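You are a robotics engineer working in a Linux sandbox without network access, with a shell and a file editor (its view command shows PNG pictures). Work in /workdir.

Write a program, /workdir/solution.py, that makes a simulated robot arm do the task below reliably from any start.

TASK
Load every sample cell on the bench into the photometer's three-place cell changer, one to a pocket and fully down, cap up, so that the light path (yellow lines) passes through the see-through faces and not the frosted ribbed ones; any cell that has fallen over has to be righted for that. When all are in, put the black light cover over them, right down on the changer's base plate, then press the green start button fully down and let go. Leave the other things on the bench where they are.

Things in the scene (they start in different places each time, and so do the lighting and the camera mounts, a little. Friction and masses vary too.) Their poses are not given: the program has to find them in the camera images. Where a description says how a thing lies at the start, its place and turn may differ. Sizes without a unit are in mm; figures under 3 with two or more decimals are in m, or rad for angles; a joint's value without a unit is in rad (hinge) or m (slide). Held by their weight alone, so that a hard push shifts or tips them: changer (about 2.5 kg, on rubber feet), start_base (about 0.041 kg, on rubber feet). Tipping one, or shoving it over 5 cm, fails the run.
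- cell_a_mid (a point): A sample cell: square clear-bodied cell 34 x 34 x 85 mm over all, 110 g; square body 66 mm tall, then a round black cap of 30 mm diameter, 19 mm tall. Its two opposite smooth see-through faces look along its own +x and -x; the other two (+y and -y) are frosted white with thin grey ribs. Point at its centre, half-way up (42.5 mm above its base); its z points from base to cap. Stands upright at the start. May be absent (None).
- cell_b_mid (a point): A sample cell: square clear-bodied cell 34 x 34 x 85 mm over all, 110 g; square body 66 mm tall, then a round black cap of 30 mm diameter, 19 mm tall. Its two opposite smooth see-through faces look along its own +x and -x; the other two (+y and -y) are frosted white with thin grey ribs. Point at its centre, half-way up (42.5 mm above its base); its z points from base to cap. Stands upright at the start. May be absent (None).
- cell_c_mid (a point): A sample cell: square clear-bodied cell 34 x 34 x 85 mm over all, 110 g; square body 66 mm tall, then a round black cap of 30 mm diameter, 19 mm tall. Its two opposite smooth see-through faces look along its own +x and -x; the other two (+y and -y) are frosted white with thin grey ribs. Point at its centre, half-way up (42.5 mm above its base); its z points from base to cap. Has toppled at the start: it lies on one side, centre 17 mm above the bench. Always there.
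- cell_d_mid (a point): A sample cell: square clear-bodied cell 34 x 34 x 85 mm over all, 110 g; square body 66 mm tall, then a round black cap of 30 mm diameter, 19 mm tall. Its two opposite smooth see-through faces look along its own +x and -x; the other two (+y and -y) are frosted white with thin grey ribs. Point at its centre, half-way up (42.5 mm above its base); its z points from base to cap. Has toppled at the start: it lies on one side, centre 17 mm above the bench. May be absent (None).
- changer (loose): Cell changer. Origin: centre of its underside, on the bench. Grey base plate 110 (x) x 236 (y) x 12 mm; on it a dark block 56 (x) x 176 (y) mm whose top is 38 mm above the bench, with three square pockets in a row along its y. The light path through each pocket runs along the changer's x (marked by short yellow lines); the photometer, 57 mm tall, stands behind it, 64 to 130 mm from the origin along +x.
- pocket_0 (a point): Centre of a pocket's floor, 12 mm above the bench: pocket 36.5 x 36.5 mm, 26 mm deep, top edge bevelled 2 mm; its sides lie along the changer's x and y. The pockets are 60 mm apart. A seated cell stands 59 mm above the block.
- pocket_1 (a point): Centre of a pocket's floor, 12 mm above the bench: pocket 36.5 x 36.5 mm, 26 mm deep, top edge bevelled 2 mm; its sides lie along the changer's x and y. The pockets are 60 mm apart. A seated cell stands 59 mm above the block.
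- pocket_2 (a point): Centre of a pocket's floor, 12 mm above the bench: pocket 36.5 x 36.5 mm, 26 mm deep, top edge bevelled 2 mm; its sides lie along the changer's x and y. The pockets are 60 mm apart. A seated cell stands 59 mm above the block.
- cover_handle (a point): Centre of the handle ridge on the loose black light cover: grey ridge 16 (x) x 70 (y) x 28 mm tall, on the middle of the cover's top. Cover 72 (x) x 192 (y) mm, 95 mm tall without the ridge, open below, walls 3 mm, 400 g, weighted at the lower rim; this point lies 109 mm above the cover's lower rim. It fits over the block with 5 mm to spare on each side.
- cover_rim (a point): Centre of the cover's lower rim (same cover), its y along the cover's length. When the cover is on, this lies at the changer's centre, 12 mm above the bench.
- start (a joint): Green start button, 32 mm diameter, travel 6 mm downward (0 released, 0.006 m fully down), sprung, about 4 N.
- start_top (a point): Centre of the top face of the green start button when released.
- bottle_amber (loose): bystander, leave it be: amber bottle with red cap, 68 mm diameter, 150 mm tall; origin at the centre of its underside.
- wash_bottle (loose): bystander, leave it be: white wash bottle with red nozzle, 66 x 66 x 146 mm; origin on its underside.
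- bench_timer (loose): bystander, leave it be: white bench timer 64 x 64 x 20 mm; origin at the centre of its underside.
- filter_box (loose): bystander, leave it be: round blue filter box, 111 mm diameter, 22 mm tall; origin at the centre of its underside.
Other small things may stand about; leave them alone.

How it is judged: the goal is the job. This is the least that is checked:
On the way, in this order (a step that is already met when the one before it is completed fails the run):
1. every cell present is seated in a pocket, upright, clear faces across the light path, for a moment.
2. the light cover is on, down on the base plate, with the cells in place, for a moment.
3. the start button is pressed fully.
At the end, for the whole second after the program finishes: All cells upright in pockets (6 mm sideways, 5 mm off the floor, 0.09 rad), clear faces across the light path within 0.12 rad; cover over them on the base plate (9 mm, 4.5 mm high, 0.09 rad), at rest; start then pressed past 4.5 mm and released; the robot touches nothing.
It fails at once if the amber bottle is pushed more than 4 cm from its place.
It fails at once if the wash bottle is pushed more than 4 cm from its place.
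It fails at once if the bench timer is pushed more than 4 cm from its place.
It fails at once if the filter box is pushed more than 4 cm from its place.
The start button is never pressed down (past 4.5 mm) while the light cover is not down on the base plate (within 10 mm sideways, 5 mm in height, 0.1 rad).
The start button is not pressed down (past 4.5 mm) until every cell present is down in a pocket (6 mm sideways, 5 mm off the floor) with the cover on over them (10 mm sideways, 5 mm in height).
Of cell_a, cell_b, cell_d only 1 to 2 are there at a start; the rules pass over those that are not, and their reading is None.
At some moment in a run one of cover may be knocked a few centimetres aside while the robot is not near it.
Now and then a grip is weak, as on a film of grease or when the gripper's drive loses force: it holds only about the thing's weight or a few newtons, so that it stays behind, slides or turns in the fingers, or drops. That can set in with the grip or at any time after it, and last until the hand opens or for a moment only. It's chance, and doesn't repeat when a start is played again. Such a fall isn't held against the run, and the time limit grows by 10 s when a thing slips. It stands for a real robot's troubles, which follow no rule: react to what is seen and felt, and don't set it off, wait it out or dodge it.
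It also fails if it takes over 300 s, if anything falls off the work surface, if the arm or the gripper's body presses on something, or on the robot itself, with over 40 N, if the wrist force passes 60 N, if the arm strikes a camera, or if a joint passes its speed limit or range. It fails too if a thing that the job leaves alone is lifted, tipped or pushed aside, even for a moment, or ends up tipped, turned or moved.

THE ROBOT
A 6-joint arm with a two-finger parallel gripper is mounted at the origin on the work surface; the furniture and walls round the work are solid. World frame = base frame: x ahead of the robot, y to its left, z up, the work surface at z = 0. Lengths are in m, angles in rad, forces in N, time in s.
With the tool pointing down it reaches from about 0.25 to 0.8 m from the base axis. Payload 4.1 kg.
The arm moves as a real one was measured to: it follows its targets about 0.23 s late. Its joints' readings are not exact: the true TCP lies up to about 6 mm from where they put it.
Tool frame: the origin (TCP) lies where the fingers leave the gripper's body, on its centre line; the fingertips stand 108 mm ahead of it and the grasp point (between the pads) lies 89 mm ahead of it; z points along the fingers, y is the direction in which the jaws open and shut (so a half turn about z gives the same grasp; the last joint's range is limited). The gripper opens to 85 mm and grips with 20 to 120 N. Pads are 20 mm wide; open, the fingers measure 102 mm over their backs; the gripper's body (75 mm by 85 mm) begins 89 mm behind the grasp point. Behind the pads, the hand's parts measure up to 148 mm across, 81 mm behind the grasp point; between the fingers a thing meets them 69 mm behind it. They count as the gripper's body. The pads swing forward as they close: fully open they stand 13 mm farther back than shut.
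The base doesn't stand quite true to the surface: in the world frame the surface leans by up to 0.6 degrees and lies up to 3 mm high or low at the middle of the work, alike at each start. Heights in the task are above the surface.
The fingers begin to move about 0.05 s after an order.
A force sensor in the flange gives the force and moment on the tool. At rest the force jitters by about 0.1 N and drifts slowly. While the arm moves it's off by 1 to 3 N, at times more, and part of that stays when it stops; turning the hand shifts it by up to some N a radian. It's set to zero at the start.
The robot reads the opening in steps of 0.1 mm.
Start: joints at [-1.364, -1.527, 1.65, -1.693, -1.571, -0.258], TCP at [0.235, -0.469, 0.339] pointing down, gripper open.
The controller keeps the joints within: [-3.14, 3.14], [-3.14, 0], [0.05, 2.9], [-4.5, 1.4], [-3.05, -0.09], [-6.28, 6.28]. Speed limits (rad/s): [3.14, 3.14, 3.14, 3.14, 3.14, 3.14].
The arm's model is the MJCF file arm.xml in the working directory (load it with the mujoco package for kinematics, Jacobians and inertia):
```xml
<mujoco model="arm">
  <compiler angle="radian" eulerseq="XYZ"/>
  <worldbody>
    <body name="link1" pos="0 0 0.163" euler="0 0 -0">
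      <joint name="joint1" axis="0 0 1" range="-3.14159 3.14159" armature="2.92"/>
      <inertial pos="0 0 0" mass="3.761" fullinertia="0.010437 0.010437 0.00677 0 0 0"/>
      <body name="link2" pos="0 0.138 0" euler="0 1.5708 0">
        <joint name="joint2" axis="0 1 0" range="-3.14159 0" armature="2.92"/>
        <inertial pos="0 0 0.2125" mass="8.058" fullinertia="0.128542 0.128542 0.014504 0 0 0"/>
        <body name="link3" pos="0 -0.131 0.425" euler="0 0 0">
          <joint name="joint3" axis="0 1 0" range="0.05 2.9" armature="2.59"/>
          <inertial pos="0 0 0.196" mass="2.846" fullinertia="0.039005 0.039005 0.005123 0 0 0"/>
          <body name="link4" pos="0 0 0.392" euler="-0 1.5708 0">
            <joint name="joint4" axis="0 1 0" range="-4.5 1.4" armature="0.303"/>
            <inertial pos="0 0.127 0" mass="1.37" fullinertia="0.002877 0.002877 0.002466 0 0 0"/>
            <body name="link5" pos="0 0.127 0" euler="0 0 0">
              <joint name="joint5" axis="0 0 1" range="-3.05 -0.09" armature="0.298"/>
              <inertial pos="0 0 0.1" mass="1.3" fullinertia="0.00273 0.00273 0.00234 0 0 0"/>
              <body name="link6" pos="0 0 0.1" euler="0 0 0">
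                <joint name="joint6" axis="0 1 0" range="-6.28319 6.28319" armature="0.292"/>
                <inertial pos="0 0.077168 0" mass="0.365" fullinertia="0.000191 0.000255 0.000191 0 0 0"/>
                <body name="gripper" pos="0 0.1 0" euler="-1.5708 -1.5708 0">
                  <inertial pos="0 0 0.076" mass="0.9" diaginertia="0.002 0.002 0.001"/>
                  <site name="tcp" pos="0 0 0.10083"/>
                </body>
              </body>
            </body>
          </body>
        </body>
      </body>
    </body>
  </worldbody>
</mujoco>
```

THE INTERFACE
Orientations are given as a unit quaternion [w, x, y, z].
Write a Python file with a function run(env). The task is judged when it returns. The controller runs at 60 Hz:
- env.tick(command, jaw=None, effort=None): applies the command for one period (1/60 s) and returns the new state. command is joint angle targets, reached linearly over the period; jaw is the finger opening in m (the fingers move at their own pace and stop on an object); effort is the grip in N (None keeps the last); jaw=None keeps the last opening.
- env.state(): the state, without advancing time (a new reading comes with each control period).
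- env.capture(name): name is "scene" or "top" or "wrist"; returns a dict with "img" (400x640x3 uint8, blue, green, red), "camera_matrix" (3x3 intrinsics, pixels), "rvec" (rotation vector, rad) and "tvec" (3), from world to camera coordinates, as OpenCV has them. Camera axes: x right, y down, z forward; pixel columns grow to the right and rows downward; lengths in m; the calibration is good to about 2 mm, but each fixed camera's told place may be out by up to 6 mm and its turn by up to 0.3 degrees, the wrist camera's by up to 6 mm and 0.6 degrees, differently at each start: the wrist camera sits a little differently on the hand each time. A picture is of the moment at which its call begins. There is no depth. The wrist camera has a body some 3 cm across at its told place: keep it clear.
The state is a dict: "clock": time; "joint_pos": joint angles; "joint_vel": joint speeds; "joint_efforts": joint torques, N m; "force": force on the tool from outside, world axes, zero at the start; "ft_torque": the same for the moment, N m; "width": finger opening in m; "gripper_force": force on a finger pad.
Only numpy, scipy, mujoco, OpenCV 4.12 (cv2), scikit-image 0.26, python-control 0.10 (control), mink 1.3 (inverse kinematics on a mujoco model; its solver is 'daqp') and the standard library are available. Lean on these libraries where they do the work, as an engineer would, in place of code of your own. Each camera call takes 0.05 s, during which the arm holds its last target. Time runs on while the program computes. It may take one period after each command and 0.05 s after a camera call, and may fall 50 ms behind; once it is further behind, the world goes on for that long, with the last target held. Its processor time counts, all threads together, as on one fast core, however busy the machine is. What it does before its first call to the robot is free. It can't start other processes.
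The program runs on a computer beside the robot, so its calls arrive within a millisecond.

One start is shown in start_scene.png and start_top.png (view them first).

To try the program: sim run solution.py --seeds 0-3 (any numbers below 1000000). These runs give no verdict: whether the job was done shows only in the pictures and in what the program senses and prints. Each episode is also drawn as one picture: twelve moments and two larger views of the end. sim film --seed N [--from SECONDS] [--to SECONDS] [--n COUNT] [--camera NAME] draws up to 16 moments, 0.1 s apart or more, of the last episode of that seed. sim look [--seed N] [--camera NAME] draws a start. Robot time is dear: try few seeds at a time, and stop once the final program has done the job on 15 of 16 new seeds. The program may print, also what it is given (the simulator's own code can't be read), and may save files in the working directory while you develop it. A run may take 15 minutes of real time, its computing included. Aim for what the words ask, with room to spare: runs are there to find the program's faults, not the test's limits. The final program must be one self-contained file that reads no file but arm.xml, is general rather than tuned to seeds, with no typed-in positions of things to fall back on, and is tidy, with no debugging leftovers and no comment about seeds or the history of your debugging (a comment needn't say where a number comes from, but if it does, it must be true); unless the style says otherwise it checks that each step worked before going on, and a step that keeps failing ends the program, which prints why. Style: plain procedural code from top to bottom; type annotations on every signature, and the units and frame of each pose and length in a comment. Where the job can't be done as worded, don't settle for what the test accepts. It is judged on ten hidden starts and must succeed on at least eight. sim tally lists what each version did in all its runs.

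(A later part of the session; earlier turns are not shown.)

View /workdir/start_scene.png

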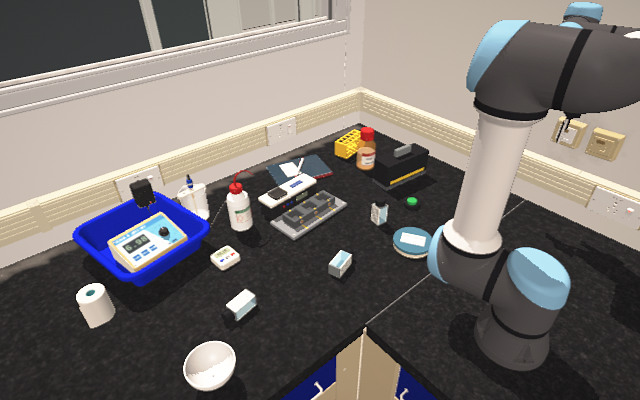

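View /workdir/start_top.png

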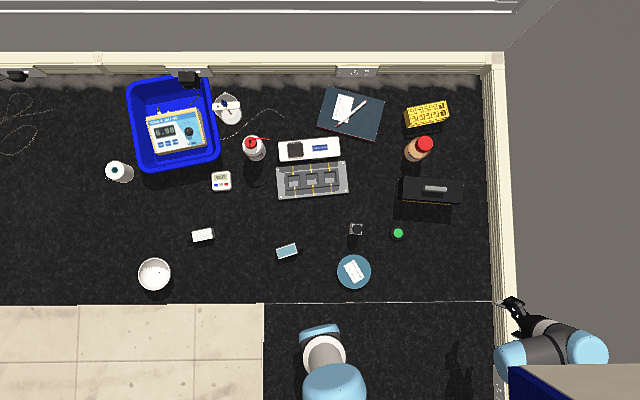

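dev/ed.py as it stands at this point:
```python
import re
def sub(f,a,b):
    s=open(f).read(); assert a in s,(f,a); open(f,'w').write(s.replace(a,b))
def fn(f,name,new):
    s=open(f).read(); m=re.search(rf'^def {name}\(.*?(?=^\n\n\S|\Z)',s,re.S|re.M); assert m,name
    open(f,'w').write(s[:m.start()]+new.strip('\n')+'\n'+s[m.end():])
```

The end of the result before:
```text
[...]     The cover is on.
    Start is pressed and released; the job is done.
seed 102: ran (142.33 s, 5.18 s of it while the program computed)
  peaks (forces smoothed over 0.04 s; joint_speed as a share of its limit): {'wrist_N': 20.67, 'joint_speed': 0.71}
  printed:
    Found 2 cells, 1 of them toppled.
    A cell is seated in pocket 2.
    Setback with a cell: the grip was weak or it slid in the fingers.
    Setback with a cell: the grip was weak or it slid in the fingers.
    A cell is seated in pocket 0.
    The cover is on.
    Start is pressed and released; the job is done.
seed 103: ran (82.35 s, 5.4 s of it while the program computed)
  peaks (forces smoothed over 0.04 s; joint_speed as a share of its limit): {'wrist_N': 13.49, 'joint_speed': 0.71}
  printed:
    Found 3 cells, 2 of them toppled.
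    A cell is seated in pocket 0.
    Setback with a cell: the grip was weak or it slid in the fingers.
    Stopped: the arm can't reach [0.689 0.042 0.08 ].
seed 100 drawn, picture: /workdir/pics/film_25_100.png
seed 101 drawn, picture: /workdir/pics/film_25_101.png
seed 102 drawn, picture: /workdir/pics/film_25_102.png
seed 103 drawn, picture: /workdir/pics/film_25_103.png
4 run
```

```bash
cd /workdir; sim film --seed 103 --from 58 --to 82.3 --n 16; sim look --seed 103 --camera top
```

View /workdir/pics/film_25_103.png

```text
picture: /workdir/pics/part_2_103.png
picture: /workdir/pics/look_20.png
```

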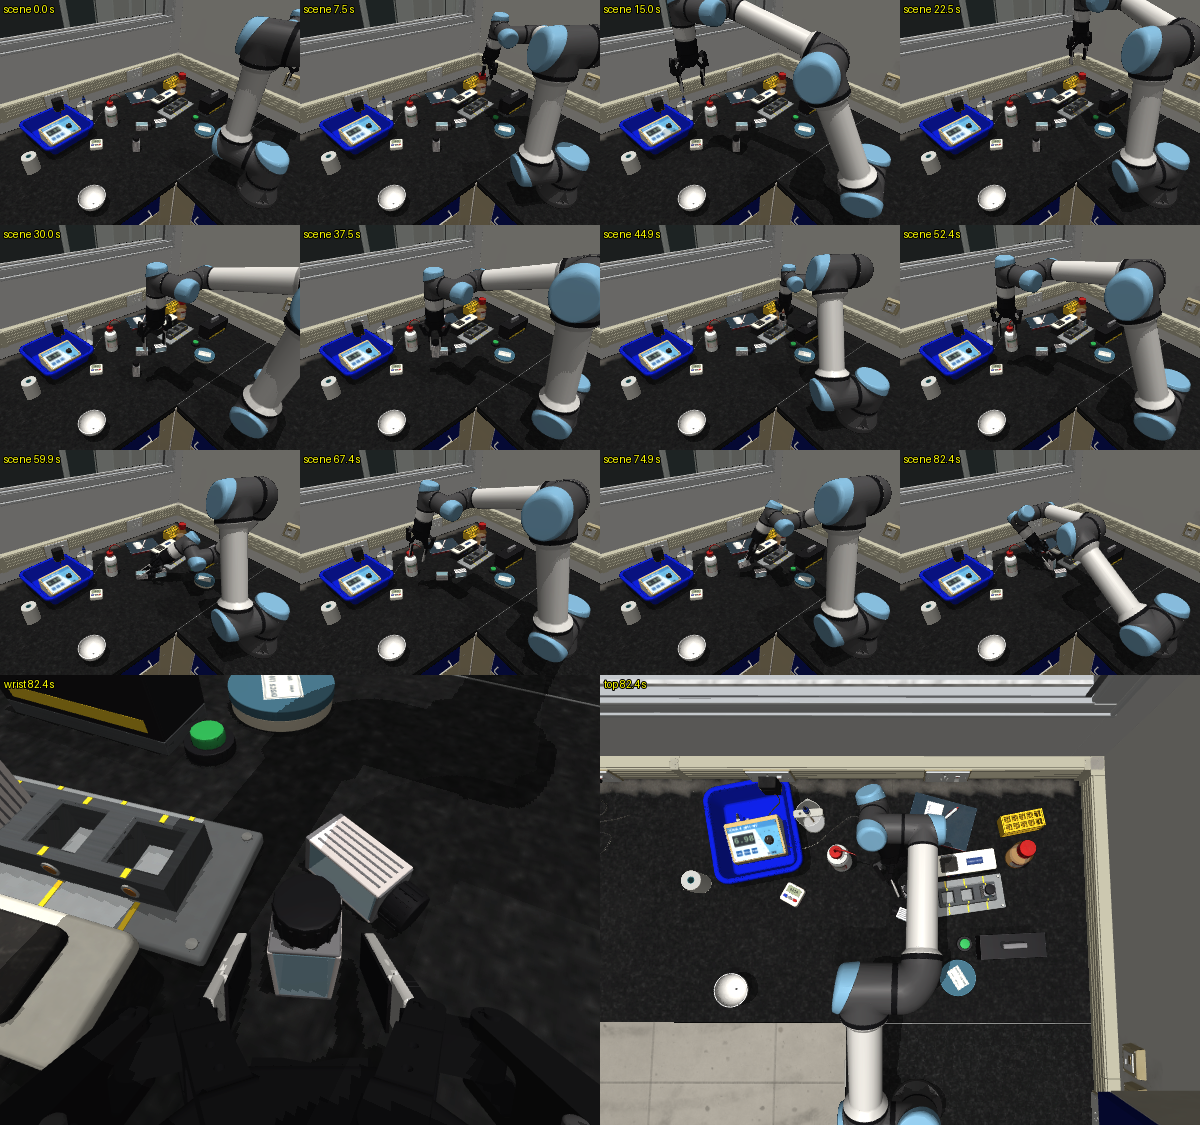

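```bash
cd /workdir; cat > dev/e9.py <<'E'
from ed import *
S='solution.py'
fn(S,'arm_is_clear','''
def arm_is_clear(robot: Robot, maps: Array, hand: Array) -> bool:
    """Whether the arm can come down to this hand pose, neither stretched nor folded, its wrist clear of obstacles."""
    back = hand @ pose_at((0, 0, -APPROACH))
    overhead = hand_pose((*hand[:2, 3], CRUISE_HEIGHT), yaw_and_lean(hand)[0])
    joints = robot.target
    for pose in (overhead, raised(back, CRUISE_HEIGHT - back[2, 3]), back, hand):
        joints = inverse(pose, joints)
        if joints is None or not 0.45 < joints[2] < 2.55 or not -2.85 < joints[4] < -0.3:
            return False
    housing = np.vstack([circle(0.065, 16), circle(0.045, 12) - (0, 0, 0.047), [(0, 0, -0.065)]])  # m, round a joint
    points = np.vstack([housing + KINEMATICS.data.body(name).xpos for name in ("link4", "link5", "link6")])
    return points[:, 2].min() > 0.03 and clearance(maps, points) > 0
''')
E
PYTHONPATH=dev python dev/e9.py
cat > dev/t.py <<'E'
# planner stress test on recorded benches: random cell poses, every commanded path must have IK
import random
rng=np.random.default_rng(0); stats={}
class Fake:
    def __init__(s,q): s.q=q; s.w=.06; s.t=0; s.qs=[]
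    def state(s): return dict(joint_pos=s.q,width=s.w,force=np.zeros(3),gripper_force=60)
    def tick(s,c,jaw=None,effort=None): s.q=np.array(c); s.qs.append(s.q); return s.state()
capture0=capture
for f in sorted(glob.glob('data/r_*.pkl'))[::2]:
    capture=capture0
    robot,V,shots,log=load(f); top,scene=V[1],V[2]; W=V[3:15]
    rough=spot_changer(top); ch=calibrate(robot,W,rough); top.camera=pose_at(ch[:3,3]-rough[:3,3])@top.camera
    b,flat=spot_button(top),spot_flat_things(top); cells=find_cells(W,ch,flat+[(b,BUTTON_BOX)]); cov=spot_cover_on_bench(top,ch,cells,None)
    H=map_bystanders(W,top,scene,flat,[(ch,PLATE_BOX),(ch,PHOTOMETER_BOX),(cov,COVER_BOX),(b,BUTTON_BOX)]+[(c,CELL_BOX) for c in cells])
    bench=Bench(ch,cov,b,H,flat,top.camera,cells[-1:],[0]); maps=obstacles(bench); capture=lambda r:None
    for k in range(45):
        while True:
            up=rng.random()<.3
            cell=pose_at((rng.uniform(.36,.73),rng.uniform(-.17,.48),ch[2,3]),(0,0,rng.uniform(-4,4)))@(np.eye(4) if up else lying_pose())
            if clearance(maps,apply(cell,skin([CELL_BOX])))>=.021 and .38<np.hypot(*cell[:2,3])<.8: break
        robot.target=V[14].joints.copy(); robot.yaw=0; robot.env=Fake(robot.target); t=time.time()
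        try:
            line=cell[:3,2] if not up else cell[:3,0]
            look_from_both_sides(robot,np.r_[middle_of(cell)[:2],0],np.arctan2(line[1],line[0])+np.pi/2,.375,.13 if up else .24)
            t=time.time(); L=rank_grips(robot,maps,cell,[cell_grip(1,0,False),cell_grip(1,0,True)]) if up else []
            if L: res='direct'; ld,place=L[0],seat(bench,2)
            else:
                p=plan_shift(robot,bench,maps,cell); res='none' if p is None else 'stand' if p[1][2,2]>.9 else 'relay'
                if p: ld,place=p
            t=time.time()-t
            if res!='none':
                h=cell@ld.grip; travel(robot,h@pose_at((0,0,-APPROACH))); move(robot,h); move(robot,raised(h,LIFT)); bring_over(robot,maps,ld,place,.03); move(robot,place@ld.grip); let_go(robot,.06); look(robot,place[:3,3],.375,0.)
        except Failure as e: res='ERR'; print(e)
        Q=np.array(robot.env.qs); v=np.abs(np.diff(Q,axis=0)).max()*60
        if res in('none','ERR') or t>3 or v>2.6 or Q[:,2].max()>2.62 or np.abs(Q[:,5]).max()>6: print(f[-8:],res,middle_of(cell).round(2),cell[:3,2].round(2),round(t,1),round(v,2),Q[:,2].max().round(2),np.abs(Q[:,5]).max().round(1))
        stats[res]=stats.get(res,0)+1
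print(stats)
E
cat solution.py dev/off.py dev/t.py > dev/x.py; time python dev/x.py
```

```text
{'relay': 15, 'direct': 76, 'stand': 134}

real	0m45.067s
user	1m36.289s
sys	0m0.542s
```

```bash
cd /workdir; sim run solution.py --seeds 103-107
```

```text
seed 103: ran (171.5 s, 5.57 s of it while the program computed)
  peaks (forces smoothed over 0.04 s; joint_speed as a share of its limit): {'wrist_N': 32.58, 'joint_speed': 0.72}
  printed:
    Found 3 cells, 2 of them toppled.
    Setback with a cell: the grip was weak or it slid in the fingers.
    A cell is seated in pocket 0.
    A cell is seated in pocket 1.
    A cell is seated in pocket 2.
    Setback with the cover: it slipped out of the fingers as it was lifted.
    The cover is on.
    Start is pressed and released; the job is done.
seed 104: ran (112.02 s, 4.62 s of it while the program computed)
  peaks (forces smoothed over 0.04 s; joint_speed as a share of its limit): {'wrist_N': 13.73, 'joint_speed': 0.72}
  printed:
    Found 2 cells, 1 of them toppled.
    A cell is seated in pocket 2.
    A cell is seated in pocket 0.
    The cover is on.
    Start is pressed and released; the job is done.
seed 105: ran (112.9 s, 4.67 s of it while the program computed)
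  peaks (forces smoothed over 0.04 s; joint_speed as a share of its limit): {'wrist_N': 15.47, 'joint_speed': 0.72}
  printed:
    Found 2 cells, 1 of them toppled.
    A cell is seated in pocket 0.
    A cell is seated in pocket 1.
    The cover is on.
    Start is pressed and released; the job is done.
seed 106: ran (122.42 s, 4.79 s of it while the program computed)
  peaks (forces smoothed over 0.04 s; joint_speed as a share of its limit): {'wrist_N': 16.86, 'joint_speed': 0.71}
  printed:
    Found 2 cells, 1 of them toppled.
    A cell is seated in pocket 0.
    A cell is seated in pocket 1.
    Setback with the cover: it slipped out of the fingers as it was lifted.
    The cover is on.
    Start is pressed and released; the job is done.
seed 107: ran (149.56 s, 5.24 s of it while the program computed)
  peaks (forces smoothed over 0.04 s; joint_speed as a share of its limit): {'wrist_N': 15.78, 'joint_speed': 0.71}
  printed:
    Found 3 cells, 2 of them toppled.
    A cell is seated in pocket 0.
    A cell is seated in pocket 1.
    A cell is seated in pocket 2.
    The cover is on.
    Start is pressed and released; the job is done.
seed 103 drawn, picture: /workdir/pics/film_30_103.png
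seed 104 drawn, picture: /workdir/pics/film_30_104.png
seed 105 drawn, picture: /workdir/pics/film_30_105.png
seed 106 drawn, picture: /workdir/pics/film_30_106.png
seed 107 drawn, picture: /workdir/pics/film_30_107.png
5 run
```

```bash
cd /workdir; cat > dev/chk.py <<'E'
import sys,glob,subprocess,cv2,numpy as np,os
rows=[]
for s in sys.argv[1:]:
    p=subprocess.run(['sim','look','--seed',s,'--camera','top'],capture_output=True,text=True).stdout.split()[-1]
    a=cv2.imread(p); f=max(glob.glob(f'pics/film_*_{s}.png'),key=os.path.getmtime); e=cv2.imread(f)[675:,600:]
    k=400/e.shape[0]; e=cv2.resize(e,None,fx=k,fy=k,interpolation=cv2.INTER_AREA)
    r=cv2.matchTemplate(a,e[30:150,20:-20],cv2.TM_CCOEFF_NORMED); _,_,_,(x,y)=cv2.minMaxLoc(r); x0=x-20
    a=a[60:320,110:530]; e=e[60-(y-30):320-(y-30),110-x0:530-x0]; rows.append(np.hstack([a,e])); cv2.putText(rows[-1],s,(5,250),0,.7,(0,255,255),2)
rows+=[rows[0]*0]*(len(rows)%2)
cv2.imwrite('dev/a.png',np.vstack([np.hstack(rows[i:i+2]) for i in range(0,len(rows),2)]))
E
python dev/chk.py 100 101 102 103 104 105 106 107; sim film --seed 107 --from 116 --to 124 --n 6 --camera wrist
```

View /workdir/dev/a.png

View /workdir/pics/part_3_107.png

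```text
picture: /workdir/pics/part_3_107.png
```

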